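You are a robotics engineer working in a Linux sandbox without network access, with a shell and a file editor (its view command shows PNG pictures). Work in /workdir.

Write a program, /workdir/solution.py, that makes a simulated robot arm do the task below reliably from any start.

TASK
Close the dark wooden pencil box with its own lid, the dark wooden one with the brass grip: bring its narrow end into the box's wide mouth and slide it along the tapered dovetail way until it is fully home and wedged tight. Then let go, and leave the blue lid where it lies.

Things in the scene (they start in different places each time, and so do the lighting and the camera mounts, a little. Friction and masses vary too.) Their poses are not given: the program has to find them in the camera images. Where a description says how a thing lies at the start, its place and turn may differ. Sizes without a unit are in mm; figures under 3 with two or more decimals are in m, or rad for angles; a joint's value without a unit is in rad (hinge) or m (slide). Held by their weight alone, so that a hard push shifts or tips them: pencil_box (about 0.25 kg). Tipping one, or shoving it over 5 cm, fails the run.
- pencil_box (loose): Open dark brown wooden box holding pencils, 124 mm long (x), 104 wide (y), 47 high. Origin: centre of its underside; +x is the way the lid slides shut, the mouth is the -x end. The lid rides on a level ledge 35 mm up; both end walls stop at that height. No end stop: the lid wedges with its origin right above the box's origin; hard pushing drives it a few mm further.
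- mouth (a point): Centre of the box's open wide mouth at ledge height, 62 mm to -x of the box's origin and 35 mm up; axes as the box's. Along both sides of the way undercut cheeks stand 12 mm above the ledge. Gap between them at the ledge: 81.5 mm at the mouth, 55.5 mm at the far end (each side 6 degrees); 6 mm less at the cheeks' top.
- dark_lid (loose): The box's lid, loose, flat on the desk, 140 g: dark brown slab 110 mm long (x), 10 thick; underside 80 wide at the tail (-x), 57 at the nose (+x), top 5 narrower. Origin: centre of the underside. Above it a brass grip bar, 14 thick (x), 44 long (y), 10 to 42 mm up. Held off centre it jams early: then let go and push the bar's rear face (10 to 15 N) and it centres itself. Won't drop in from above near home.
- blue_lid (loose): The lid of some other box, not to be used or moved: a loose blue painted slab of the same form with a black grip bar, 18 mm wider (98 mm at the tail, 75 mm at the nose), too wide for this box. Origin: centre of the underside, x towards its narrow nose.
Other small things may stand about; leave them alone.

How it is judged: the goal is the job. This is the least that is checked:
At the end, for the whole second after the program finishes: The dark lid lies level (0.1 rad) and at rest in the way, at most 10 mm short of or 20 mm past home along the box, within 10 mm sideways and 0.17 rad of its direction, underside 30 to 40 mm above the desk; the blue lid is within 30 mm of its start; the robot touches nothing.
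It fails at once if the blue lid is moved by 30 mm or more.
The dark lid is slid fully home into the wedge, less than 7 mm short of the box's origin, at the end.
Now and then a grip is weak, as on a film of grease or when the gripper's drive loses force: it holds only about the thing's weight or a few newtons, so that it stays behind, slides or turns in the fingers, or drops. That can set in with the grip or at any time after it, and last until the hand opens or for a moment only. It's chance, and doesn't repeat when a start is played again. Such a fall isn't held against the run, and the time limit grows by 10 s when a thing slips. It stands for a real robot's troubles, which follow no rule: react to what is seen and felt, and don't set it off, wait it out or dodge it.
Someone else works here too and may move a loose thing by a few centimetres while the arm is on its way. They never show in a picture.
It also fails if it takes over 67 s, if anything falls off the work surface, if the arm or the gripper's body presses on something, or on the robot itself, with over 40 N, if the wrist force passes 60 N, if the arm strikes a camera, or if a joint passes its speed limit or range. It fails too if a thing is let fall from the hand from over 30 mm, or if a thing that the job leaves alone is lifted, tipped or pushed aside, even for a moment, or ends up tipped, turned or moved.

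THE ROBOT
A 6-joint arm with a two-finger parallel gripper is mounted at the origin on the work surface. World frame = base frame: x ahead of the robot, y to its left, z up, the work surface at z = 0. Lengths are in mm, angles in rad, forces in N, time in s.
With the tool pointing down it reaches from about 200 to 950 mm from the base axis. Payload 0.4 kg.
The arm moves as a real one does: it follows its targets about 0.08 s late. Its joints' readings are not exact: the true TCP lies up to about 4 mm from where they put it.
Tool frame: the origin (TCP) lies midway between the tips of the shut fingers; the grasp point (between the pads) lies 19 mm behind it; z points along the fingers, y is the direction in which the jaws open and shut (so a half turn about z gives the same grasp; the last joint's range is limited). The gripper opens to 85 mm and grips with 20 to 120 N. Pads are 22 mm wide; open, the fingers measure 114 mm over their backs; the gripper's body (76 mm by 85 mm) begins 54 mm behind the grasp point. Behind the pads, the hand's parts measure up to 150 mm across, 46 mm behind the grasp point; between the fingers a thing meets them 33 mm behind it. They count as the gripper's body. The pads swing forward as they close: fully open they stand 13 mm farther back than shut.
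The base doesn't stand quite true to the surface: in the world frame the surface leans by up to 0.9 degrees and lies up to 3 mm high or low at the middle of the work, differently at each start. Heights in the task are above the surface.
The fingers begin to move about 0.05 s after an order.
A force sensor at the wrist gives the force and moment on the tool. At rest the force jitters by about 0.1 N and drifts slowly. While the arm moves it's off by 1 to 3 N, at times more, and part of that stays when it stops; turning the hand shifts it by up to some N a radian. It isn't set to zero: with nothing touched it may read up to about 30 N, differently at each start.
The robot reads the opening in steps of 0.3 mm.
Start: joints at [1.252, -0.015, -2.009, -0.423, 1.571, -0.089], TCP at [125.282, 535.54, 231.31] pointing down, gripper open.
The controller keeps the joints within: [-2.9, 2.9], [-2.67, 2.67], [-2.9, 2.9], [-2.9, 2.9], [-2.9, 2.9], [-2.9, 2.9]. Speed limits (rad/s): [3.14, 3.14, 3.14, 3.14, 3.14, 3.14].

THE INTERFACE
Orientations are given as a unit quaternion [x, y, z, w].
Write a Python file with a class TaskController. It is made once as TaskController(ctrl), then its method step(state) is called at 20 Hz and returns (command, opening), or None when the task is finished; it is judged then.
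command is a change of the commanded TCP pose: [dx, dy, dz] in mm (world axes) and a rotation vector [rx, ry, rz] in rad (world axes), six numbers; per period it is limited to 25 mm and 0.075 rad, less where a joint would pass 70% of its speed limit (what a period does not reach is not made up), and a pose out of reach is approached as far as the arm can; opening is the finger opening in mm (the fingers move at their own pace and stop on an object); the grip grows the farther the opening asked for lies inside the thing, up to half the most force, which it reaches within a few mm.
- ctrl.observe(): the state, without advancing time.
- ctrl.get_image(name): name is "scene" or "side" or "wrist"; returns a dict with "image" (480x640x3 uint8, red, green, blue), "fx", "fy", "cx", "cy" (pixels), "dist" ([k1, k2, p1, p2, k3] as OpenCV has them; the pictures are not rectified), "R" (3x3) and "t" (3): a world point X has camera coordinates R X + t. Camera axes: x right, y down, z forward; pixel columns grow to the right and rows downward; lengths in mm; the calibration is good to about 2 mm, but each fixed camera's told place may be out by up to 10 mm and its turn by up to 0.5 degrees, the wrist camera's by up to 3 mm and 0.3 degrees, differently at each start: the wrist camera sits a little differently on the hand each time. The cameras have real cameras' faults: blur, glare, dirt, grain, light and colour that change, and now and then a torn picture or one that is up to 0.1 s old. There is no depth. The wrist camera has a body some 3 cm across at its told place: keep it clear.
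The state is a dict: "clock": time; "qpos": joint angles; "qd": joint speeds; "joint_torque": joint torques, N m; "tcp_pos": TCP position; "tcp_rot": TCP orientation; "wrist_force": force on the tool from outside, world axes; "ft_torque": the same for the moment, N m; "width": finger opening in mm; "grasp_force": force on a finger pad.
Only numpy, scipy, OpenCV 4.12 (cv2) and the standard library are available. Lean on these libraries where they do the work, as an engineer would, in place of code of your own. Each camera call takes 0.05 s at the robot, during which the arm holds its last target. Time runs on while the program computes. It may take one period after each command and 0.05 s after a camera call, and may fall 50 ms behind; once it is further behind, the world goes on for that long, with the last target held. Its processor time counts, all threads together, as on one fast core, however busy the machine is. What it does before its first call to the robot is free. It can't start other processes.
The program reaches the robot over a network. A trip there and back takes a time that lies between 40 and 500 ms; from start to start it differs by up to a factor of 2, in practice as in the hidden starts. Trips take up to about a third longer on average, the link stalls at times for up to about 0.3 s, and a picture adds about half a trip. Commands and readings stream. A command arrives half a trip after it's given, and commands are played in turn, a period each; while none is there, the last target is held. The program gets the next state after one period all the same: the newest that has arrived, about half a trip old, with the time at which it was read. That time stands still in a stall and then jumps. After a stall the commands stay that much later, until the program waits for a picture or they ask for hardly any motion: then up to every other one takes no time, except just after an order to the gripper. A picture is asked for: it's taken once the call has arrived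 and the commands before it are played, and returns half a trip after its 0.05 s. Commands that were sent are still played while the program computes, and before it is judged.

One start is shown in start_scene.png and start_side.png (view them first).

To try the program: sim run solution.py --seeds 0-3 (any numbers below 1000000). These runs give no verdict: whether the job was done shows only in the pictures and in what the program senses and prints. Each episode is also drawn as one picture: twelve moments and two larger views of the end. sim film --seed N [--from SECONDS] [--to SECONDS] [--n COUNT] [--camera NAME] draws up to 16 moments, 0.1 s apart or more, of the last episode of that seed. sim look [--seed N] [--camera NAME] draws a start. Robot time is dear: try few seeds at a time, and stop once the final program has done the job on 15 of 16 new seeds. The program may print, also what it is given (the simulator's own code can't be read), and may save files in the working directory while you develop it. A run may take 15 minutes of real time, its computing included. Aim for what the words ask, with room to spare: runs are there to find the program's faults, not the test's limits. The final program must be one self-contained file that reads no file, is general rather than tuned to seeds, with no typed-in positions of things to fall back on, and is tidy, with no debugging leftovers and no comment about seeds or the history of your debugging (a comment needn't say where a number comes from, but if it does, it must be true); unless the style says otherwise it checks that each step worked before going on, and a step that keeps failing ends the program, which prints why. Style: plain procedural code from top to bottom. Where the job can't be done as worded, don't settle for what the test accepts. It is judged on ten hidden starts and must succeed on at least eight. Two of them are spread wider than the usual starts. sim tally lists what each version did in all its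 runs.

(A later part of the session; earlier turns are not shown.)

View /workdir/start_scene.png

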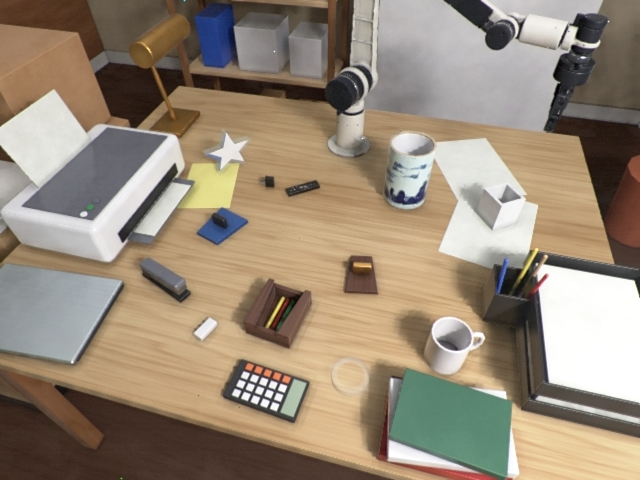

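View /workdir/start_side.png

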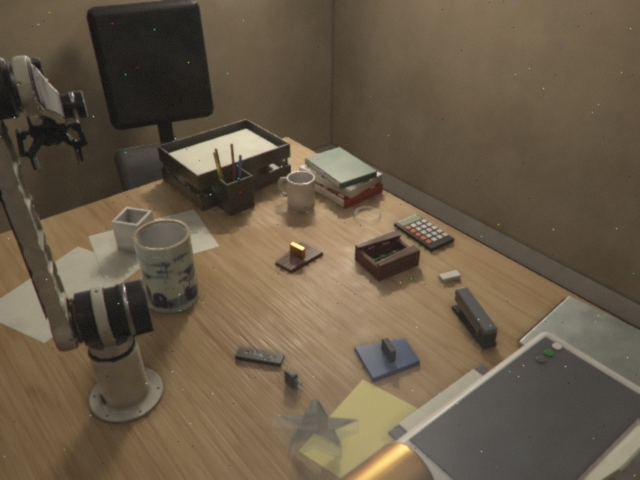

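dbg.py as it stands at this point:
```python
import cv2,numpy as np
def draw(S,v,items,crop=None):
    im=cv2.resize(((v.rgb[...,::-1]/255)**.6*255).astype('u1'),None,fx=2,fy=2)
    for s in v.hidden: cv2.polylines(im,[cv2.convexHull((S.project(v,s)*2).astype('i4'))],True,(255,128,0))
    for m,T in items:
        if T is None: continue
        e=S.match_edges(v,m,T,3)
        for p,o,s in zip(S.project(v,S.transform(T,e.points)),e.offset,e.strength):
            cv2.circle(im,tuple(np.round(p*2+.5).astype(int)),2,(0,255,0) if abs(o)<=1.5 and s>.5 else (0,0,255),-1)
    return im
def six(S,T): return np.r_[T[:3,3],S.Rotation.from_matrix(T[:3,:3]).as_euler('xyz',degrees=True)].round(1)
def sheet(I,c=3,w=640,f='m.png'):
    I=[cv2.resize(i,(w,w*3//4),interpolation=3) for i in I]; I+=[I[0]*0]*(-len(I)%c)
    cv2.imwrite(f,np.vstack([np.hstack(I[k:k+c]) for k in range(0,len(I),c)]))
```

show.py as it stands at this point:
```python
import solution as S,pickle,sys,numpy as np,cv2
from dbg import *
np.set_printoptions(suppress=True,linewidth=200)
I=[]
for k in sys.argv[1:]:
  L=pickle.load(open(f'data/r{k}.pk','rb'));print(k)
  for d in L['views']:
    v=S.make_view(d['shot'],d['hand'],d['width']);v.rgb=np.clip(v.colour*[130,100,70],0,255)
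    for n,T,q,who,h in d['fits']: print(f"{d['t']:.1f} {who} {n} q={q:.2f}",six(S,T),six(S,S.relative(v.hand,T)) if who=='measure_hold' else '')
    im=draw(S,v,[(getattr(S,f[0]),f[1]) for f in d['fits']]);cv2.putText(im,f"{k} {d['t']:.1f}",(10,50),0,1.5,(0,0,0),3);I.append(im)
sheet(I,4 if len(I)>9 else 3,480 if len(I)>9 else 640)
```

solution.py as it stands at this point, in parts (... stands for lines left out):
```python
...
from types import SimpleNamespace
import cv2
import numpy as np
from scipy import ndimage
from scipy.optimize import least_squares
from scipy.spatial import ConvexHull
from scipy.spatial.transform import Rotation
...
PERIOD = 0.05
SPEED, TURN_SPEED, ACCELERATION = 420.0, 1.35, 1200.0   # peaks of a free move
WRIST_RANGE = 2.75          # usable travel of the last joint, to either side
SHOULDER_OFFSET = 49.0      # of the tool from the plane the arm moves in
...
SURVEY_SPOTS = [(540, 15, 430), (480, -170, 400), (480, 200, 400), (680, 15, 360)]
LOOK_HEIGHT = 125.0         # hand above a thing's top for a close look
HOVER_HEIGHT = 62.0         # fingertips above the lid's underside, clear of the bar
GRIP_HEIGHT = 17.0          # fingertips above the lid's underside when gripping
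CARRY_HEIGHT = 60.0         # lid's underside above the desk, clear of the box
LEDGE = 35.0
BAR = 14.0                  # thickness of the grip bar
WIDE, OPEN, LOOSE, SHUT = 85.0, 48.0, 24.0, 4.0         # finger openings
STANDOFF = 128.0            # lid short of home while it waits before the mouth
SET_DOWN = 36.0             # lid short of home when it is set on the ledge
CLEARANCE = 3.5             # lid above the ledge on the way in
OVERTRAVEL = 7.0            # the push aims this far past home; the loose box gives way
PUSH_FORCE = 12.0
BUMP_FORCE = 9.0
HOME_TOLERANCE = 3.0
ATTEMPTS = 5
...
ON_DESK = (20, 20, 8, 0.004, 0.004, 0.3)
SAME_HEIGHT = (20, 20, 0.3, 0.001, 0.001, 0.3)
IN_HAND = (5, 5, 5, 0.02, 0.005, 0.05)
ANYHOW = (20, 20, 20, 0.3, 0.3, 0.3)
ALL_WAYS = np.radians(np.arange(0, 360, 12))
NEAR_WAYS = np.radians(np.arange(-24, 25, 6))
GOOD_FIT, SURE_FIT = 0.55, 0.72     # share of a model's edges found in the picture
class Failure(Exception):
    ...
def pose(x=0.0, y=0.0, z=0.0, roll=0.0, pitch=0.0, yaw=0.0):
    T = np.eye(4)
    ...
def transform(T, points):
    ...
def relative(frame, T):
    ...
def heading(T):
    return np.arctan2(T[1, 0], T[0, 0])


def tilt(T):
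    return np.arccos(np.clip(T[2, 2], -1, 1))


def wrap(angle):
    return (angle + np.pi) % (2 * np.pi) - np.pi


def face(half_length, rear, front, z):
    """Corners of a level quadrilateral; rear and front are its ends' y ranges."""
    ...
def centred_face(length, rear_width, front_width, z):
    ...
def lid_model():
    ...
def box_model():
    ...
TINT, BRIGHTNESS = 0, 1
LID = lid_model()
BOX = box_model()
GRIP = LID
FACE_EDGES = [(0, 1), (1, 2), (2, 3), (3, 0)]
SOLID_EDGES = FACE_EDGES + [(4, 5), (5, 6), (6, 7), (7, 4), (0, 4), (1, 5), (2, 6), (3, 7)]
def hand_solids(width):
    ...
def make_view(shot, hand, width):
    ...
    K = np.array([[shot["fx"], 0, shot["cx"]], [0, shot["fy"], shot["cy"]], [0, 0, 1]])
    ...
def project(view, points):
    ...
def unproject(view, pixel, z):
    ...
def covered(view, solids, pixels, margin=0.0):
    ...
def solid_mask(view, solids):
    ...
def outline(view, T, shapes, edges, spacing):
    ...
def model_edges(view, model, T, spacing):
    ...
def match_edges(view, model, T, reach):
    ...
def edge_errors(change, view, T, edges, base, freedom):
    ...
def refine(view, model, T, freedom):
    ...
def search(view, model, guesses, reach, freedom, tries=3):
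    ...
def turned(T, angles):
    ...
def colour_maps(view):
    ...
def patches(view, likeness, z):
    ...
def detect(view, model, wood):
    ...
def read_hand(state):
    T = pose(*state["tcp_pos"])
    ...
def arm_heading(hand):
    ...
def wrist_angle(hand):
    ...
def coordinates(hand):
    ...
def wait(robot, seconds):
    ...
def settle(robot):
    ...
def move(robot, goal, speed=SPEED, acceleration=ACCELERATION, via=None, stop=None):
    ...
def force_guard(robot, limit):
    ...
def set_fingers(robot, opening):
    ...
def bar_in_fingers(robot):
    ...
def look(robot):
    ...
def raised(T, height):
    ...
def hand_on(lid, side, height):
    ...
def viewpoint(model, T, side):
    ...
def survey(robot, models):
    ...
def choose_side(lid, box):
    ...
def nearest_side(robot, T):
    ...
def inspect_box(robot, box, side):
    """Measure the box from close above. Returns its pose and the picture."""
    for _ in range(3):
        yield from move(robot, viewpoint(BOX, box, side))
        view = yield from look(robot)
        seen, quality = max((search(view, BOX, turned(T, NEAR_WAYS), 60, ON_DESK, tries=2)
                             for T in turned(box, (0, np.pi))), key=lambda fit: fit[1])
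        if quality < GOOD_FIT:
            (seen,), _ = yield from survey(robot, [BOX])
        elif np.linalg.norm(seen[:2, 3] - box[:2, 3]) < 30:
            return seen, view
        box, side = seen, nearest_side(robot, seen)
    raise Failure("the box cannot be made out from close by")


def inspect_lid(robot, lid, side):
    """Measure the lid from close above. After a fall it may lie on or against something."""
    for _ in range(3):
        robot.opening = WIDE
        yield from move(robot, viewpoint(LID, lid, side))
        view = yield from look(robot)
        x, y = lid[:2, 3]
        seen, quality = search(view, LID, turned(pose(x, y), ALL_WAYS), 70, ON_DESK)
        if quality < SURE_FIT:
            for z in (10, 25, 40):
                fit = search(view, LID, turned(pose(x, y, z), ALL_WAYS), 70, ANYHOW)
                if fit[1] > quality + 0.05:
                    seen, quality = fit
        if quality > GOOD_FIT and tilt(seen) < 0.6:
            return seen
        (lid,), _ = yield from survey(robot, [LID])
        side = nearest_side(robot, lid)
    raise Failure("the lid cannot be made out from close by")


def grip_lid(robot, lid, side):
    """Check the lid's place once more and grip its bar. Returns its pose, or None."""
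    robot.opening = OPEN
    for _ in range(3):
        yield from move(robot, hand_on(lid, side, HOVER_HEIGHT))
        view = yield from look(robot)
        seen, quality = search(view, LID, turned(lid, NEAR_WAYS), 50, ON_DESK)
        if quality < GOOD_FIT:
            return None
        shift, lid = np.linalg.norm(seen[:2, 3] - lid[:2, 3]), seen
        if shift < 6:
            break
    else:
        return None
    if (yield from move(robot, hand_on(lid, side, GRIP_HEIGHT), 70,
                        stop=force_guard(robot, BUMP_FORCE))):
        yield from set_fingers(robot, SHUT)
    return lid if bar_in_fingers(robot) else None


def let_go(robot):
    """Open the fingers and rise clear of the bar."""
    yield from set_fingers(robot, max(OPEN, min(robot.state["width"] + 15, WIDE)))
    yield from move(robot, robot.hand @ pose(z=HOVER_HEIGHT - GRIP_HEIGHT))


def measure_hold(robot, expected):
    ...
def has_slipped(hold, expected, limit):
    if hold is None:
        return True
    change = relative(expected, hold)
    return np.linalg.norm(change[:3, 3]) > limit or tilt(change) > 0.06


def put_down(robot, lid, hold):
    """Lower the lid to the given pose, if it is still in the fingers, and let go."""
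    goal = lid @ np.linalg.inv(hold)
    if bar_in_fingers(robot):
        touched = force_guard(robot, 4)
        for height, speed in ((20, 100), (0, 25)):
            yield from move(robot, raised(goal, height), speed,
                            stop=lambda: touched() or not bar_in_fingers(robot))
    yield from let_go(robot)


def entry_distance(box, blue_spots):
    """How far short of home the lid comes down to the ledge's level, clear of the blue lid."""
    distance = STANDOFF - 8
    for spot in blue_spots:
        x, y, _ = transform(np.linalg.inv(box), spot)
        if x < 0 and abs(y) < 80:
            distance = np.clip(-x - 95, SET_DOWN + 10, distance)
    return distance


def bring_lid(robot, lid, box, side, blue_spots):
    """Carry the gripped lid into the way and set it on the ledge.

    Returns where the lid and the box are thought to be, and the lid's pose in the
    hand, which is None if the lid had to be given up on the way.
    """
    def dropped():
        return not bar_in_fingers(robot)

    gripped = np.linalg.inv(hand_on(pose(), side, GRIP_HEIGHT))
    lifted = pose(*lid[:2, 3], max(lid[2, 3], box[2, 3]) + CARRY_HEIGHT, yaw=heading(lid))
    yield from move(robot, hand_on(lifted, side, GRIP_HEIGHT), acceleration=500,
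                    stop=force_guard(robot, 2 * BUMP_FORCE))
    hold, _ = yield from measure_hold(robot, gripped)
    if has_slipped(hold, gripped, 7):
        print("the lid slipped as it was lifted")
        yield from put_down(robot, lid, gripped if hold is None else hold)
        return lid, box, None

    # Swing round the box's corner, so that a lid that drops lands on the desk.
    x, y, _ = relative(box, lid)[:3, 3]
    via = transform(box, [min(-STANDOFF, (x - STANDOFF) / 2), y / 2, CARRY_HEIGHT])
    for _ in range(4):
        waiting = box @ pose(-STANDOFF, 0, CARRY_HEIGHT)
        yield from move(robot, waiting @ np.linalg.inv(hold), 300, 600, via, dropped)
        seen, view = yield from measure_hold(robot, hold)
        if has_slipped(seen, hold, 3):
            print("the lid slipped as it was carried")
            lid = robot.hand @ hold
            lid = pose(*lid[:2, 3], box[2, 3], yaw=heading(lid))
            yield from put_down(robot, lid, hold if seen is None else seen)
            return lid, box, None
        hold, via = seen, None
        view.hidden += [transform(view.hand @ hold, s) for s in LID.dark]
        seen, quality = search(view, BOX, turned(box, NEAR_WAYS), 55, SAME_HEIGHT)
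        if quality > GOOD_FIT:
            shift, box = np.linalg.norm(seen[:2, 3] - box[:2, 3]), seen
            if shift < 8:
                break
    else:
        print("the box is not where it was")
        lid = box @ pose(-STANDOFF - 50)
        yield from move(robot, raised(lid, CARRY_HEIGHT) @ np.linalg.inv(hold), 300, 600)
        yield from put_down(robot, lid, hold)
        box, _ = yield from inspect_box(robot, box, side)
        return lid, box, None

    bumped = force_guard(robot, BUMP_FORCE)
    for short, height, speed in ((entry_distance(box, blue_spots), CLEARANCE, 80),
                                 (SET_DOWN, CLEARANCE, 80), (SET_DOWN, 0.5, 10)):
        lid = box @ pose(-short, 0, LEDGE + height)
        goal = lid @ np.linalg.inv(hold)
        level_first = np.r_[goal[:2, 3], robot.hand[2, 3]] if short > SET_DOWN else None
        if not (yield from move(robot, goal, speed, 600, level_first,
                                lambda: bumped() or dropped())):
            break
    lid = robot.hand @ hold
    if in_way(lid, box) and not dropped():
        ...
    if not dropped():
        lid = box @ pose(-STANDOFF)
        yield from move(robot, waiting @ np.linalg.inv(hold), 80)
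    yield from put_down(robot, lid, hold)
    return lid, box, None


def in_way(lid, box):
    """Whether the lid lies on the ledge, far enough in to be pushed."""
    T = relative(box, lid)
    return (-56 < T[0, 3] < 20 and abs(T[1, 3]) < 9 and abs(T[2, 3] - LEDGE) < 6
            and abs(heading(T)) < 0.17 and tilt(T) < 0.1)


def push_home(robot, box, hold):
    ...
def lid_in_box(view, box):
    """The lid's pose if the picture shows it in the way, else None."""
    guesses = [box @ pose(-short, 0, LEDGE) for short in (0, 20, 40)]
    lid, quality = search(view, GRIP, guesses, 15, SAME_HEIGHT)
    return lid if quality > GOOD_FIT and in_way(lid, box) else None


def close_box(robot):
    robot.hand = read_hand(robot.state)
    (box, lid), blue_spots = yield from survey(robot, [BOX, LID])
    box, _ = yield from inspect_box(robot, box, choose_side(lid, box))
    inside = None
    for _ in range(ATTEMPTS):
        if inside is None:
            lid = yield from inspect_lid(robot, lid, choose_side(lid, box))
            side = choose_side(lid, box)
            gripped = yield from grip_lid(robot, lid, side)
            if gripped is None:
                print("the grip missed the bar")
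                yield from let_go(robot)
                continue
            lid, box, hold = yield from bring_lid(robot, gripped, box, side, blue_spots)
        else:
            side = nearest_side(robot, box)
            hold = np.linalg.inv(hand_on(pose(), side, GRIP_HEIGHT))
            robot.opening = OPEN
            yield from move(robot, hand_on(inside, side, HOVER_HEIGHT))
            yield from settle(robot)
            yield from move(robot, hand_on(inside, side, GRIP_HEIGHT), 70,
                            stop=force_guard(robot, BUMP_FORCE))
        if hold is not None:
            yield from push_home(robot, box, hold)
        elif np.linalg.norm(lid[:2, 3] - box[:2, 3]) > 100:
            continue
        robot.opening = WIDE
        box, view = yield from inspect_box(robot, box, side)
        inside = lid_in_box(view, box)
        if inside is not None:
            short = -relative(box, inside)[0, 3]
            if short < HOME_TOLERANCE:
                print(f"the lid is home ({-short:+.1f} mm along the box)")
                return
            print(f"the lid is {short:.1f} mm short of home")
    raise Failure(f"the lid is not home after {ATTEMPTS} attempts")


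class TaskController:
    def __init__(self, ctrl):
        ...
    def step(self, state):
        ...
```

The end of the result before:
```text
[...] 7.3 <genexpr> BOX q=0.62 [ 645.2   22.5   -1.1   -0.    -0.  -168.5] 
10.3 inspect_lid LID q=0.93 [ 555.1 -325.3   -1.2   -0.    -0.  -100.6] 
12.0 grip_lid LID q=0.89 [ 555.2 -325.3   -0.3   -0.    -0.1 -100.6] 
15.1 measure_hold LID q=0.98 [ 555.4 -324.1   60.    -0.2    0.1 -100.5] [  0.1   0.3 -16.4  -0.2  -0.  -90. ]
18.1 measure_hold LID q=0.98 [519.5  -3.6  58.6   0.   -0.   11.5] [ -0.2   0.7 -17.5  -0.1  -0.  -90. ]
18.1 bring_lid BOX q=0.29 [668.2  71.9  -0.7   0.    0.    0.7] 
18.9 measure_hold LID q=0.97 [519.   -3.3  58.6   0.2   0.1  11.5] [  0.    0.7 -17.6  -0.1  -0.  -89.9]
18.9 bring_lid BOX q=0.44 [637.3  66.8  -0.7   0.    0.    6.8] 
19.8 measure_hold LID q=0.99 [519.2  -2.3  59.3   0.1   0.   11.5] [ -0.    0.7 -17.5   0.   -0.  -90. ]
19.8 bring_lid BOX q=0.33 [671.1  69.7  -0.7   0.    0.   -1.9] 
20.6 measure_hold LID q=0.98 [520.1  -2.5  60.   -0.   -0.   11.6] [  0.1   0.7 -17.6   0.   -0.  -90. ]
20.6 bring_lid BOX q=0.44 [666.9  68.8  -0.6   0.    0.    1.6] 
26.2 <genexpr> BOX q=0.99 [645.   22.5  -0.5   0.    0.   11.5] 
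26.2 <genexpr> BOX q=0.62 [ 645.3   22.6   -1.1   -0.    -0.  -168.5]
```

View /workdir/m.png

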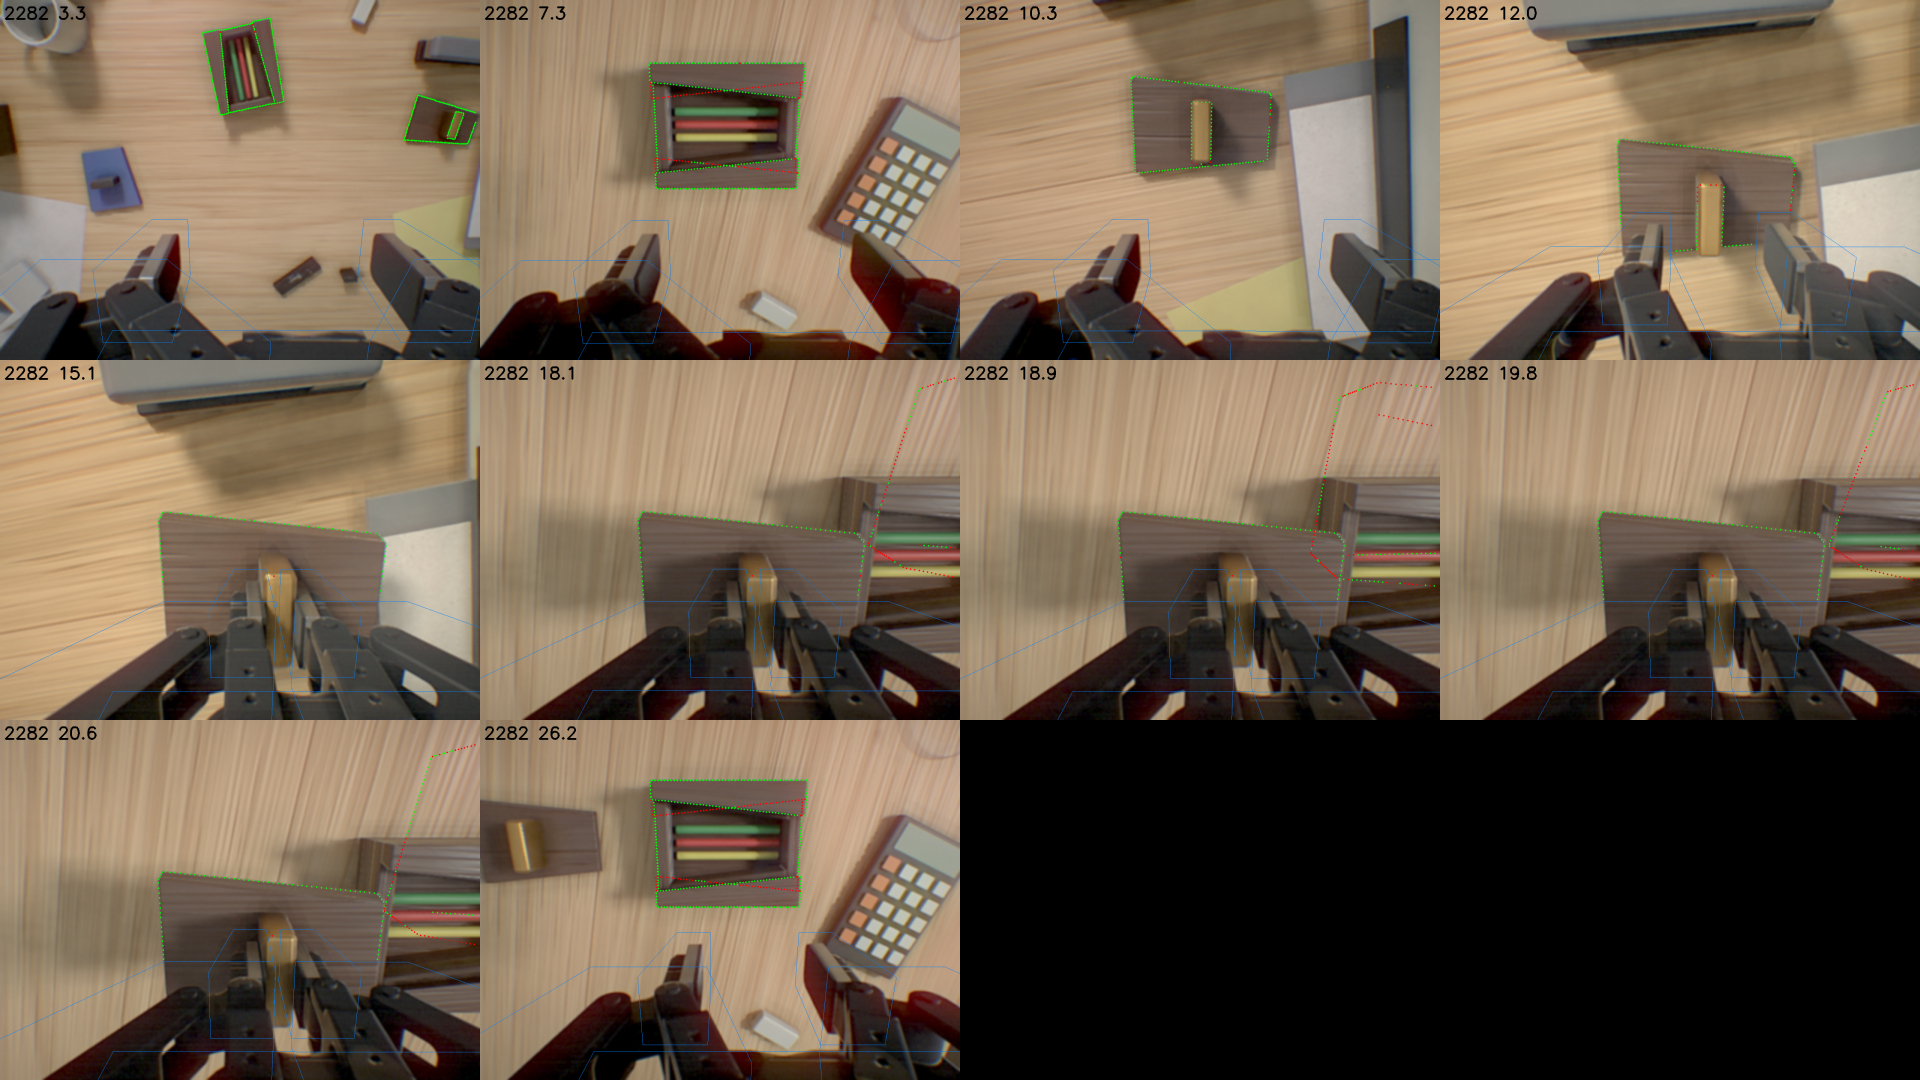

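```bash
cd /workdir; cat > tr.py <<'E'
import solution as S,pickle,sys,numpy as np
np.set_printoptions(suppress=True,linewidth=200,precision=1)
L=pickle.load(open(f'data/r{sys.argv[1]}.pk','rb'))
for st,h,n in L['trace'][::int(sys.argv[4]) if len(sys.argv)>4 else 2]:
    if float(sys.argv[2])<=st['clock']<=float(sys.argv[3]): print(f"{st['clock']:.2f}",st['tcp_pos'],h[:3,3],st['wrist_force']-L['trace'][0][0]['wrist_force'],round(st['width'],1),round(st['grasp_force']),'/'.join(n[1:]))
E
python3 tr.py 2282 12.6 15.2; python3 tr.py 2282 22.8 24.8; python3 - <<'E'
import solution as S,pickle,numpy as np
from dbg import *
L=pickle.load(open('data/r2282.pk','rb'));box=L['views'][1]['fits'][0][1];d=L['views'][5]
v=S.make_view(d['shot'],d['hand'],d['width']);v.hidden=d['fits'][1][4]
for o in [(0,0),(20,0),(-20,0),(0,20),(0,-20)]:
    T,q=S.refine(v,S.BOX,box@S.pose(*o),S.SAME_HEIGHT);print(o,six(S,S.relative(box,T)),q)
E
```

```text
12.62 [ 556.8 -326.1   53.3] [ 555.3 -325.3   33.7] [-0.6  0.1  0.7] 48.0 0 grip_lid/move
12.72 [ 556.3 -325.8   46.5] [ 555.3 -325.3   27.2] [-1.3 -0.8  1. ] 48.0 0 grip_lid/move
12.82 [ 555.8 -325.4   39. ] [ 555.2 -325.3   21.8] [-0.7  0.1  0.5] 48.0 0 grip_lid/move
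12.93 [ 555.5 -325.2   31.8] [ 555.2 -325.3   18.1] [0.3 0.4 1.1] 48.0 0 grip_lid/move
13.03 [ 555.2 -325.    25.4] [ 555.2 -325.2   16.7] [-1.3  0.4  0.5] 48.0 0 grip_lid/move
13.12 [ 555.1 -324.9   20.4] [ 555.2 -325.2   16.7] [-0.5  0.9  0.4] 48.0 0 grip_lid/set_fingers
13.22 [ 555.1 -324.8   17.4] [ 555.2 -325.2   16.7] [-0.2  0.2  0.2] 48.0 0 grip_lid/set_fingers
13.32 [ 555.2 -324.7   16.6] [ 555.2 -325.2   16.7] [-0.4  0.5 -0. ] 42.1 0 grip_lid/set_fingers
13.43 [ 555.4 -324.6   16.6] [ 555.2 -325.2   16.7] [-0.5  0.2  0.1] 27.2 0 grip_lid/set_fingers
13.53 [ 555.5 -325.    16.9] [ 555.2 -325.2   16.7] [-1.5 -0.5  0.5] 13.0 62 grip_lid/set_fingers/wait
13.62 [ 555.6 -324.8   16.8] [ 555.2 -325.2   16.7] [-0.2  0.4  1.2] 13.0 62 grip_lid/set_fingers/wait
13.73 [ 555.6 -324.8   16.8] [ 555.2 -325.2   19. ] [-0.4  0.2  1. ] 13.0 62 bring_lid/move
13.83 [ 555.6 -324.8   16.9] [ 555.2 -325.3   25.1] [-0.3  0.1  0.9] 13.0 62 bring_lid/move
13.93 [ 555.6 -324.7   16.8] [ 555.2 -325.3   33.9] [-0.1  0.2  1.9] 13.0 62 bring_lid/move
14.03 [ 554.2 -323.6   17.9] [ 555.2 -325.3   44.1] [-0.8  0.2 -2.7] 13.0 62 bring_lid/move
14.12 [ 553.8 -323.3   23.8] [ 555.2 -325.3   54.6] [-0.4  0.2 -2.1] 13.0 62 bring_lid/move
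14.23 [ 553.3 -322.8   33.9] [ 555.2 -325.3   64.2] [-1.4 -0.1 -0.4] 13.0 62 bring_lid/move
14.32 [ 553.7 -323.    44.1] [ 555.2 -325.3   71.8] [-1.4  0.7 -1.2] 13.0 62 bring_lid/move
14.43 [ 554.7 -323.5   55.8] [ 555.2 -325.3   76.1] [-0.4  0.2 -1.7] 13.0 62 bring_lid/move
14.53 [ 555.3 -323.8   65.8] [ 555.2 -325.3   76.7] [-1.2  0.9 -1.5] 13.0 62 bring_lid/measure_hold/look/settle
14.62 [ 555.6 -324.    72.9] [ 555.2 -325.3   76.7] [-0.4  0.8 -1. ] 13.0 62 bring_lid/measure_hold/look/settle
14.72 [ 555.7 -324.1   76.2] [ 555.2 -325.3   76.7] [-0.7  0.2 -1.2] 13.0 62 bring_lid/measure_hold/look/settle
14.82 [ 555.4 -324.    76.4] [ 555.1 -323.9   76.3] [-0.5  0.1 -1.8] 13.0 62 bring_lid/move
22.85 [471.5 -13.5  30.4] [471.2 -12.9  24. ] [ 0.6  0.6 -1.4] 13.0 62 bring_lid/put_down/move
22.96 [471.4 -13.5  27.8] [471.2 -12.9  21.8] [ 0.6  0.7 -0.9] 13.0 62 bring_lid/put_down/move
23.05 [471.4 -13.5  25.6] [471.2 -12.9  19.8] [ 0.2  0.6 -1.9] 13.0 62 bring_lid/put_down/move
23.15 [471.4 -13.5  23.2] [471.2 -12.9  18.3] [ 0.2  0.1 -1.8] 13.0 62 bring_lid/put_down/move
23.25 [471.4 -13.5  21.1] [471.2 -12.9  17.3] [ 0.3  0.2 -1.6] 13.0 62 bring_lid/put_down/move
23.36 [471.4 -13.5  19.1] [471.2 -12.9  16.9] [-0.1  0.  -1.3] 13.0 62 bring_lid/put_down/move
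23.46 [471.8 -13.5  18.3] [471.2 -12.9  16.9] [-1.6  0.5  5.2] 13.0 63 bring_lid/put_down/let_go/set_fingers
23.56 [472.2 -13.5  18.1] [471.2 -12.9  16.9] [-2.8  0.7  8.9] 13.0 63 bring_lid/put_down/let_go/set_fingers
23.65 [472.  -13.3  17.7] [471.2 -12.9  16.9] [-0.8  0.5 -0.3] 18.8 0 bring_lid/put_down/let_go/set_fingers
23.75 [471.9 -13.3  17.3] [471.2 -12.9  16.9] [0.2 0.4 0. ] 33.7 0 bring_lid/put_down/let_go/set_fingers
23.86 [471.8 -13.3  17.1] [471.2 -12.9  16.9] [0.3 0.3 0.2] 47.6 0 bring_lid/put_down/let_go/set_fingers/wait
23.95 [471.8 -13.3  17.1] [471.2 -12.9  16.9] [0.4 0.5 0.1] 48.0 0 bring_lid/put_down/let_go/set_fingers/wait
24.05 [471.8 -13.3  17.1] [471.2 -12.9  21.6] [0.3 0.3 0. ] 48.0 0 bring_lid/put_down/let_go/move
24.15 [471.8 -13.3  17.1] [471.2 -12.9  32.8] [0.4 0.3 0. ] 48.0 0 bring_lid/put_down/let_go/move
24.25 [470.9 -13.2  16.8] [471.2 -12.9  46.1] [ 0.5  0.2 -0.2] 48.0 0 bring_lid/put_down/let_go/move
24.35 [469.8 -13.1  22.5] [471.2 -12.9  57.2] [ 0.4 -1.4 -0.7] 48.0 0 bring_lid/put_down/let_go/move
24.45 [468.5 -12.9  33.3] [471.2 -12.9  61.9] [ 0.6 -0.2  0.4] 48.0 0 bring_lid/put_down/let_go/move
24.55 [468.7 -12.9  46. ] [475.7 -13.   64.5] [ 0.4 -0.1 -0.3] 48.0 0 bring_lid/inspect_box/move
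24.66 [469.3 -13.   56.4] [487.9 -13.1  71.5] [-0.1  0.6 -0.1] 48.0 0 bring_lid/inspect_box/move
24.75 [470.5 -12.4  60. ] [506.2 -13.2  81.9] [ 0.4  1.  -1.4] 48.0 0 bring_lid/inspect_box/move
(0, 0) [ 0.7  0.7 -0.  -0.   0.   0.1] 0.9961109161376953
(20, 0) [18.7  1.   0.   0.   0.   1.7] 0.6113743185997009
(-20, 0) [ 0.7  0.7 -0.  -0.   0.   0. ] 0.9961909055709839
(0, 20) [ 1.2 22.2  0.  -0.   0.   2.5] 0.3795720338821411
(0, -20) [ -5.3 -24.4  -0.   -0.   -0.   -7.6] 0.4606669545173645
```

```bash
cd /workdir; cat > ed.py <<'E'
s=open('solution.py').read()
def rep(a,b):
    global s
    assert a in s,a
    s=s.replace(a,b)
def between(a,b,new):
    global s
    i=s.index(a); j=s.index(b,i) if b else len(s); s=s[:i]+new+s[j:]
def save(): open('solution.py','w').write(s)
E
python3 - <<'E'
from ed import *
between('def put_down','def entry_distance','''def put_down(robot, lid, hold):
    """Lower the lid to the given pose, if it is still in the fingers, and let go."""
    goal = lid @ np.linalg.inv(hold)
    touched = force_guard(robot, 5)
    for height, speed in ((20, 100), (0.5, 25)):
        yield from move(robot, raised(goal, height), speed,
                        stop=lambda: touched() or not bar_in_fingers(robot))
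    yield from let_go(robot)


def carry(robot, lid, hold, via=None):
    """Take the held lid gently to a pose; stop if it drops."""
    yield from move(robot, lid @ np.linalg.inv(hold), 300, 600, via,
                    lambda: not bar_in_fingers(robot))


def lift_lid(robot, scene, side):
    """Lift the gripped lid. Returns its pose in the hand, or None if it slipped."""
    lid = scene.lid
    gripped = np.linalg.inv(hand_on(pose(), side, GRIP_HEIGHT))
    lifted = pose(*lid[:2, 3], max(lid[2, 3], scene.box[2, 3]) + CARRY_HEIGHT, yaw=heading(lid))
    yield from move(robot, hand_on(lifted, side, GRIP_HEIGHT), acceleration=500,
                    stop=force_guard(robot, 2 * BUMP_FORCE))
    hold, _ = yield from measure_hold(robot, gripped)
    if not has_slipped(hold, gripped, 6):
        return hold
    print("the lid slipped as it was lifted")
    yield from put_down(robot, lid, gripped if hold is None else hold)
    return None


def refind_box(robot, box, hold, side):
    """With the lid in the hand, step aside and up to see where the box has gone."""
    for height in (45, 130):
        yield from carry(robot, box @ pose(-STANDOFF, -45 * side, CARRY_HEIGHT + height), hold)
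        view = yield from look(robot)
        view.hidden += [transform(view.hand @ hold, s) for s in LID.dark]
        seen, quality = search(view, BOX, turned(box, NEAR_WAYS), 70, SAME_HEIGHT, tries=5)
        if quality > SURE_FIT or not bar_in_fingers(robot):
            break
    return seen if quality > GOOD_FIT else box


def line_up(robot, scene, hold, side):
    """Bring the lid before the mouth, and see that it and the box are where they should be.

    Returns the lid's pose in the hand, or None if the lid was lost or had to be put down.
    """
    # Swing round the box's corner, so that a lid that drops lands on the desk.
    x, y, _ = relative(scene.box, scene.lid)[:3, 3]
    via = transform(scene.box, [min(-STANDOFF, (x - STANDOFF) / 2), y / 2,
                                CARRY_HEIGHT + GRIP_HEIGHT])
    for needed in (SURE_FIT, GOOD_FIT, GOOD_FIT):
        yield from carry(robot, scene.box @ pose(-STANDOFF, 0, CARRY_HEIGHT), hold, via)
        seen, view = yield from measure_hold(robot, hold)
        slipped = has_slipped(seen, hold, 3)
        hold, via = hold if seen is None else seen, None
        if slipped:
            print("the lid slipped as it was carried")
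            break
        view.hidden += [transform(view.hand @ hold, s) for s in LID.dark]
        box, quality = refine(view, BOX, scene.box, SAME_HEIGHT)
        if quality > needed and distance(box, scene.box) < 4 and abs(heading(relative(box, scene.box))) < 0.03:
            scene.box = box
            return hold
        print("the box is not where it was")
        scene.box = yield from refind_box(robot, scene.box, hold, side)
    lid = robot.hand @ hold
    scene.lid = pose(*lid[:2, 3], scene.box[2, 3], yaw=heading(lid))
    yield from put_down(robot, scene.lid, hold)
    return None


''')
between('def entry_distance','def in_way','''def entry_distance(scene):
    """How far short of home the lid comes down to the ledge's level, clear of the blue lid."""
    short = STANDOFF - 8
    for spot in scene.blue_spots:
        x, y, _ = transform(np.linalg.inv(scene.box), spot)
        if x < 0 and abs(y) < 80:
            short = np.clip(-x - 95, SET_DOWN + 10, short)
    return short


def insert_lid(robot, scene, hold):
    """Lead the lid through the mouth and along the way onto the ledge. True if it got there."""
    bumped = force_guard(robot, BUMP_FORCE)
    for short, height, speed in ((entry_distance(scene), CLEARANCE, 80),
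                                 (SET_DOWN, CLEARANCE, 80), (SET_DOWN, 0.8, 10)):
        goal = scene.box @ pose(-short, 0, LEDGE + height) @ np.linalg.inv(hold)
        level_first = np.r_[goal[:2, 3], robot.hand[2, 3]] if short > SET_DOWN else None
        if not (yield from move(robot, goal, speed, 600, level_first,
                                lambda: bumped() or not bar_in_fingers(robot))):
            break
    scene.lid = robot.hand @ hold
    if in_way(scene.lid, scene.box) and bar_in_fingers(robot):
        return True
    print("the lid did not get into the way")
    if bar_in_fingers(robot):
        scene.lid = scene.box @ pose(-STANDOFF)
        yield from carry(robot, raised(scene.lid, LEDGE + 2 * CLEARANCE), hold)
    yield from put_down(robot, scene.lid, hold)
    return False


''')
between('def close_box','class TaskController','''def fetch_and_push(robot, scene):
    """One attempt with the lid outside the way. True if it got as far as the box."""
    scene.lid = yield from inspect_lid(robot, scene.lid, choose_side(scene.lid, scene.box))
    side = choose_side(scene.lid, scene.box)
    if not (yield from grip_lid(robot, scene, side)):
        print("the grip missed the bar")
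        yield from let_go(robot)
        return False
    hold = yield from lift_lid(robot, scene, side)
    if hold is not None:
        hold = yield from line_up(robot, scene, hold, side)
    if hold is None:
        return False
    if (yield from insert_lid(robot, scene, hold)):
        yield from push_home(robot, scene.box, hold)
    return True


def push_again(robot, lid, box):
    """Put the fingers round the bar of a lid that lies in the way, and push it home."""
    side = nearest_side(robot, box)
    robot.opening = OPEN
    yield from move(robot, hand_on(lid, side, HOVER_HEIGHT))
    yield from settle(robot)
    if (yield from move(robot, hand_on(lid, side, GRIP_HEIGHT), 70,
                        stop=force_guard(robot, BUMP_FORCE))):
        yield from push_home(robot, box, np.linalg.inv(hand_on(pose(), side, GRIP_HEIGHT)))
    else:
        yield from let_go(robot)


def close_box(robot):
    robot.hand = read_hand(robot.state)
    (box, lid), blue_spots = yield from survey(robot, [BOX, LID])
    box, _ = yield from inspect_box(robot, box, choose_side(lid, box))
    scene = SimpleNamespace(box=box, lid=lid, blue_spots=blue_spots)
    inside = None
    for _ in range(ATTEMPTS):
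        if inside is not None:
            yield from push_again(robot, inside, scene.box)
        elif not (yield from fetch_and_push(robot, scene)):
            continue
        scene.box, view = yield from inspect_box(robot, scene.box, nearest_side(robot, scene.box))
        inside = lid_in_box(view, scene.box)
        if inside is not None:
            short = -relative(scene.box, inside)[0, 3]
            if short < HOME_TOLERANCE:
                print(f"the lid is home ({-short:+.1f} mm along the box)")
                return
            print(f"the lid is {short:.1f} mm short of home")
    raise Failure(f"the lid is not home after {ATTEMPTS} attempts")


''')
between('def grip_lid','def let_go','''def grip_lid(robot, scene, side):
    """Check the lid's place once more from just above it, and grip its bar. True if gripped."""
    robot.opening = OPEN
    for _ in range(3):
        yield from move(robot, hand_on(scene.lid, side, HOVER_HEIGHT))
        view = yield from look(robot)
        seen, quality = search(view, LID, turned(scene.lid, NEAR_WAYS), 50, ON_DESK)
        if quality < GOOD_FIT:
            break
        shift, scene.lid = distance(seen, scene.lid), seen
        if shift < 6:
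            if (yield from move(robot, hand_on(seen, side, GRIP_HEIGHT), 70,
                                stop=force_guard(robot, BUMP_FORCE))):
                yield from set_fingers(robot, SHUT)
            break
    return bar_in_fingers(robot)


''')
rep('def wrap(angle)','''def distance(a, b):
    """How far apart two poses are, seen from above."""
    return np.linalg.norm(a[:2, 3] - b[:2, 3])


def wrap(angle)''')
rep('np.linalg.norm(seen[:2, 3] - box[:2, 3]) < 30','distance(seen, box) < 30')
rep('''    for _ in range(3):
        yield from move(robot, viewpoint(BOX''','''    for _ in range(3):
        robot.opening = WIDE
        yield from move(robot, viewpoint(BOX''')
save()
E
(cat solution.py hook.py; echo ATTEMPTS=1) > dev.py; sim run dev.py --seeds 1; python3 show.py 2282; python3 tr.py 2282 18.3 25
```

View /workdir/m.png

```text
seed 1: ran (28.42 s, 2.53 s of it while the program computed)
  peaks (forces smoothed over 0.04 s; joint_speed as a share of its limit): {'wrist_N': 2.95, 'joint_speed': 0.43}
  printed:
    the lid is 5.6 mm short of home
    giving up: the lid is not home after 1 attempts
    log 2282
seed 1 drawn, picture: /workdir/pics/film_8_1.png
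1 run
2282
3.3 survey BOX q=0.98 [645.3  23.4   0.9   0.   -0.   11.4] 
3.3 survey LID q=1.00 [ 554.8 -329.8   -8.1   -0.    -0.  -100. ] 
7.4 <genexpr> BOX q=0.99 [644.9  22.5  -0.6   0.    0.   11.5] 
7.4 <genexpr> BOX q=0.62 [ 645.2   22.6   -1.1   -0.    -0.  -168.5] 
10.4 inspect_lid LID q=0.93 [ 555.2 -325.3   -0.8   -0.    -0.  -100.5] 
12.2 grip_lid LID q=0.89 [ 555.2 -325.3   -0.2   -0.    -0.1 -100.6] 
15.3 measure_hold LID q=0.99 [ 555.7 -324.1   60.2   -0.2    0.  -100.5] [  0.4   0.5 -16.3  -0.1  -0.  -90. ]
18.3 measure_hold LID q=0.99 [519.3  -3.8  58.6   0.1   0.   11.5] [  0.    0.8 -17.5  -0.   -0.  -90. ]
26.8 <genexpr> BOX q=0.88 [657.7  26.1  -0.5   0.    0.1  12.1] 
26.8 <genexpr> BOX q=0.65 [ 658.    26.1   -1.3   -0.    -0.  -168. ] 
26.8 lid_in_box LID q=0.65 [652.4  24.3  34.6   0.    0.1  11.9] 
18.43 [520.1  -3.7  76. ] [521.3  -3.2  75.9] [ 0.2  0.  -1.6] 13.6 25 fetch_and_push/insert_lid/move
18.53 [520.1  -3.8  76. ] [524.   -2.3  74.6] [ 0.1  0.1 -1.4] 13.6 25 fetch_and_push/insert_lid/move
18.64 [520.1  -3.8  76. ] [526.6  -1.3  70.9] [ 0.2  0.  -1.5] 13.6 25 fetch_and_push/insert_lid/move
18.73 [520.3  -3.6  74.9] [528.2  -0.7  64.7] [-0.4 -0.6 -1.5] 13.6 25 fetch_and_push/insert_lid/move
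18.83 [523.2  -3.1  73. ] [528.7  -0.6  58.3] [ 0.   0.4 -0.8] 13.6 25 fetch_and_push/insert_lid/move
18.93 [526.2  -2.2  69. ] [528.8  -0.5  55.3] [ 0.5 -0.3 -1. ] 13.6 25 fetch_and_push/insert_lid/move
19.03 [527.7  -1.3  63.1] [529.7  -0.3  55.3] [-0.2  0.5 -1.4] 13.6 25 fetch_and_push/insert_lid/move
19.13 [528.7  -0.8  57.6] [532.3   0.2  55.3] [ 0.  -0.5 -2.3] 13.6 25 fetch_and_push/insert_lid/move
19.23 [529.1  -0.7  55.5] [536.4   1.   55.3] [ 0.7 -0.  -1.6] 13.6 25 fetch_and_push/insert_lid/move
19.33 [529.7  -0.4  54.7] [541.6   2.1  55.3] [-0.1 -0.  -1.8] 13.6 25 fetch_and_push/insert_lid/move
19.43 [533.1   0.1  55.2] [547.9   3.4  55.3] [ 0.2  0.1 -1.6] 13.6 25 fetch_and_push/insert_lid/move
19.54 [538.    1.1  55.3] [554.8   4.8  55.3] [-0.1 -0.6 -2. ] 13.6 25 fetch_and_push/insert_lid/move
19.64 [543.5   2.3  55.2] [562.3   6.3  55.3] [-1.1 -0.4 -1.1] 13.6 25 fetch_and_push/insert_lid/move
19.74 [549.9   3.7  55.2] [569.9   7.9  55.3] [-0.1 -0.4 -1.6] 13.6 25 fetch_and_push/insert_lid/move
19.84 [556.9   5.1  55.2] [577.6   9.4  55.3] [ 0.5 -0.2 -1.9] 13.6 25 fetch_and_push/insert_lid/move
19.93 [563.8   6.5  55.2] [585.   11.   55.3] [-0.1 -0.1 -2.1] 13.6 25 fetch_and_push/insert_lid/move
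20.04 [572.1   8.2  55.1] [592.   12.4  55.3] [-0.7  0.9 -1.7] 13.6 25 fetch_and_push/insert_lid/move
20.13 [579.    9.6  55.1] [598.2  13.7  55.3] [-0.6  0.9 -1.2] 13.6 25 fetch_and_push/insert_lid/move
20.23 [586.4  11.1  55.1] [603.5  14.7  55.3] [ 0.4  1.5 -1.4] 13.6 25 fetch_and_push/insert_lid/move
20.34 [593.7  12.6  55.1] [607.5  15.6  55.3] [ 0.4  0.2 -1.8] 13.6 25 fetch_and_push/insert_lid/move
20.43 [599.2  13.8  55.1] [610.2  16.1  55.3] [ 1.   1.  -2.7] 13.6 25 fetch_and_push/insert_lid/move
20.53 [604.2  14.8  55.1] [611.1  16.3  55.3] [ 0.6  0.7 -1. ] 13.6 25 fetch_and_push/insert_lid/move
20.63 [608.   15.6  55.1] [611.1  16.3  55. ] [ 0.1 -0.3 -1.7] 13.6 25 fetch_and_push/insert_lid/move
20.73 [610.3  16.   55.1] [611.1  16.3  54.2] [ 0.3  0.2 -1.4] 13.6 25 fetch_and_push/insert_lid/move
20.83 [611.   16.2  55. ] [611.1  16.3  53.3] [ 0.1 -0.1 -1.4] 13.6 25 fetch_and_push/insert_lid/move
20.94 [610.8  16.2  54.4] [611.1  16.3  52.7] [ 0.   0.2 -1.8] 13.6 25 fetch_and_push/insert_lid/move
21.03 [610.6  16.2  53.5] [611.1  16.3  52.6] [ 0.2  0.3 -1.8] 13.6 25 fetch_and_push/push_home/set_fingers
21.14 [611.   16.2  52.9] [611.1  16.3  52.6] [ 0.2  0.1 -2. ] 13.6 25 fetch_and_push/push_home/set_fingers
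21.23 [611.2  16.2  52.6] [611.1  16.3  52.6] [ 0.2  0.1 -1.9] 13.6 25 fetch_and_push/push_home/set_fingers
21.33 [611.6  16.2  52.9] [611.1  16.3  52.6] [ 0.3  0.4 -0.1] 23.7 0 fetch_and_push/push_home/set_fingers/wait
21.43 [611.6  16.2  52.9] [611.1  16.3  52.6] [ 0.1  0.4 -0.1] 24.0 0 fetch_and_push/push_home/set_fingers/wait
21.53 [611.6  16.2  52.9] [611.3  16.3  52.6] [-0.   0.6  0.2] 24.0 0 fetch_and_push/push_home/move
21.63 [611.6  16.2  53. ] [612.   16.5  52.6] [0.5 0.3 0.3] 24.0 0 fetch_and_push/push_home/move
21.73 [611.6  16.2  53. ] [613.   16.7  52.6] [0.3 0.3 0.4] 24.0 0 fetch_and_push/push_home/move
21.83 [611.5  16.2  52.7] [614.4  17.   52.6] [0.3 0.4 0.5] 24.0 0 fetch_and_push/push_home/move
21.93 [611.7  16.3  52.1] [616.2  17.3  52.5] [ 0.1  0.4 -0.1] 24.0 0 fetch_and_push/push_home/move
22.03 [613.1  16.6  52.3] [618.2  17.7  52.5] [ 0.2  0.4 -0.2] 24.0 0 fetch_and_push/push_home/move
22.14 [614.8  16.9  52.3] [620.4  18.2  52.5] [ 0.4  0.6 -0.3] 24.0 0 fetch_and_push/push_home/move
22.23 [616.4  17.2  52.3] [622.8  18.7  52.4] [-0.1  0.   0.3] 24.0 0 fetch_and_push/push_home/move
22.33 [618.5  17.5  52.2] [625.5  19.2  52.4] [-0.4  0.2  1. ] 24.0 0 fetch_and_push/push_home/move
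22.43 [620.8  17.7  52.2] [628.2  19.8  52.3] [-0.2  0.1  0.6] 24.0 0 fetch_and_push/push_home/move
22.53 [623.3  18.   52.2] [631.   20.4  52.3] [-0.5  0.2  0.7] 24.0 0 fetch_and_push/push_home/move
22.63 [626.   18.3  52.1] [633.9  20.9  52.2] [-0.8 -0.2  0.9] 24.0 0 fetch_and_push/push_home/move
22.73 [628.7  18.8  52.1] [636.7  21.5  52.2] [-0.3 -0.5  0.6] 24.0 0 fetch_and_push/push_home/move
22.83 [631.6  19.7  52.1] [639.6  22.1  52.1] [-0.3  0.4  1. ] 24.0 0 fetch_and_push/push_home/move
22.93 [634.4  20.6  52. ] [642.4  22.7  52.1] [-0.1  0.6  1.3] 24.0 0 fetch_and_push/push_home/move
23.04 [637.5  21.4  52. ] [645.1  23.2  52. ] [-0.6  0.   0.5] 24.0 0 fetch_and_push/push_home/move
23.13 [640.1  21.9  51.9] [647.6  23.7  52. ] [-1.1 -0.4  0.1] 24.0 0 fetch_and_push/push_home/move
23.24 [643.1  22.3  51.9] [649.9  24.2  51.9] [-0.8 -1.1  1.3] 24.0 1 fetch_and_push/push_home/move
23.33 [645.5  22.8  51.9] [652.1  24.7  51.9] [-2.  -0.3  1.7] 24.0 1 fetch_and_push/push_home/move
23.44 [648.2  23.7  51.8] [653.9  25.   51.9] [-1.4 -0.1  1.5] 24.0 1 fetch_and_push/push_home/move
23.53 [650.3  24.3  51.8] [655.5  25.4  51.8] [-1.4 -0.1  1.5] 24.0 1 fetch_and_push/push_home/move
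23.63 [652.4  24.8  51.8] [656.7  25.6  51.8] [-1.9 -0.3  1.7] 24.0 1 fetch_and_push/push_home/move
23.73 [654.2  25.2  51.8] [657.6  25.8  51.8] [-1.9 -0.2  1.6] 24.0 1 fetch_and_push/push_home/move
23.83 [655.7  25.5  51.7] [658.   25.9  51.8] [-1.3 -0.3  2.1] 24.0 1 fetch_and_push/push_home/move
23.94 [657.   25.7  51.7] [658.1  25.9  51.8] [-1.2  0.1  2.1] 24.0 1 fetch_and_push/push_home/wait
24.03 [657.7  25.8  51.7] [658.1  25.9  51.8] [-1.4  0.2  2.1] 24.0 1 fetch_and_push/push_home/wait
24.14 [658.1  25.8  51.7] [657.6  25.8  51.8] [-1.8  0.2  2.2] 24.0 1 fetch_and_push/push_home/move
24.23 [658.1  25.9  51.5] [654.9  25.2  51.8] [-0.2  0.2  0.3] 24.0 0 fetch_and_push/push_home/move
24.33 [658.   25.9  51.3] [653.2  24.9  51.8] [ 0.   0.2 -0. ] 24.0 0 fetch_and_push/push_home/move
24.43 [657.9  25.9  51.2] [653.2  24.9  51.8] [0.5 0.2 0.3] 24.0 0 fetch_and_push/push_home/let_go/set_fingers
24.53 [655.2  26.   50.3] [653.2  24.9  51.8] [ 0.5  0.5 -0.7] 24.0 0 fetch_and_push/push_home/let_go/set_fingers
24.63 [653.7  26.1  50.3] [653.2  24.9  51.8] [ 0.1  0.4 -0.3] 28.8 0 fetch_and_push/push_home/let_go/set_fingers
24.73 [653.4  26.   50.8] [653.2  24.9  51.8] [0.6 0.6 0.1] 43.4 0 fetch_and_push/push_home/let_go/set_fingers
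24.83 [653.3  25.8  51.2] [653.2  24.9  51.8] [ 0.3  0.5 -0.1] 48.0 0 fetch_and_push/push_home/let_go/set_fingers/wait
24.93 [653.3  25.4  51.4] [653.2  24.9  53.1] [0.5 0.3 0. ] 48.0 0 fetch_and_push/push_home/let_go/move
```

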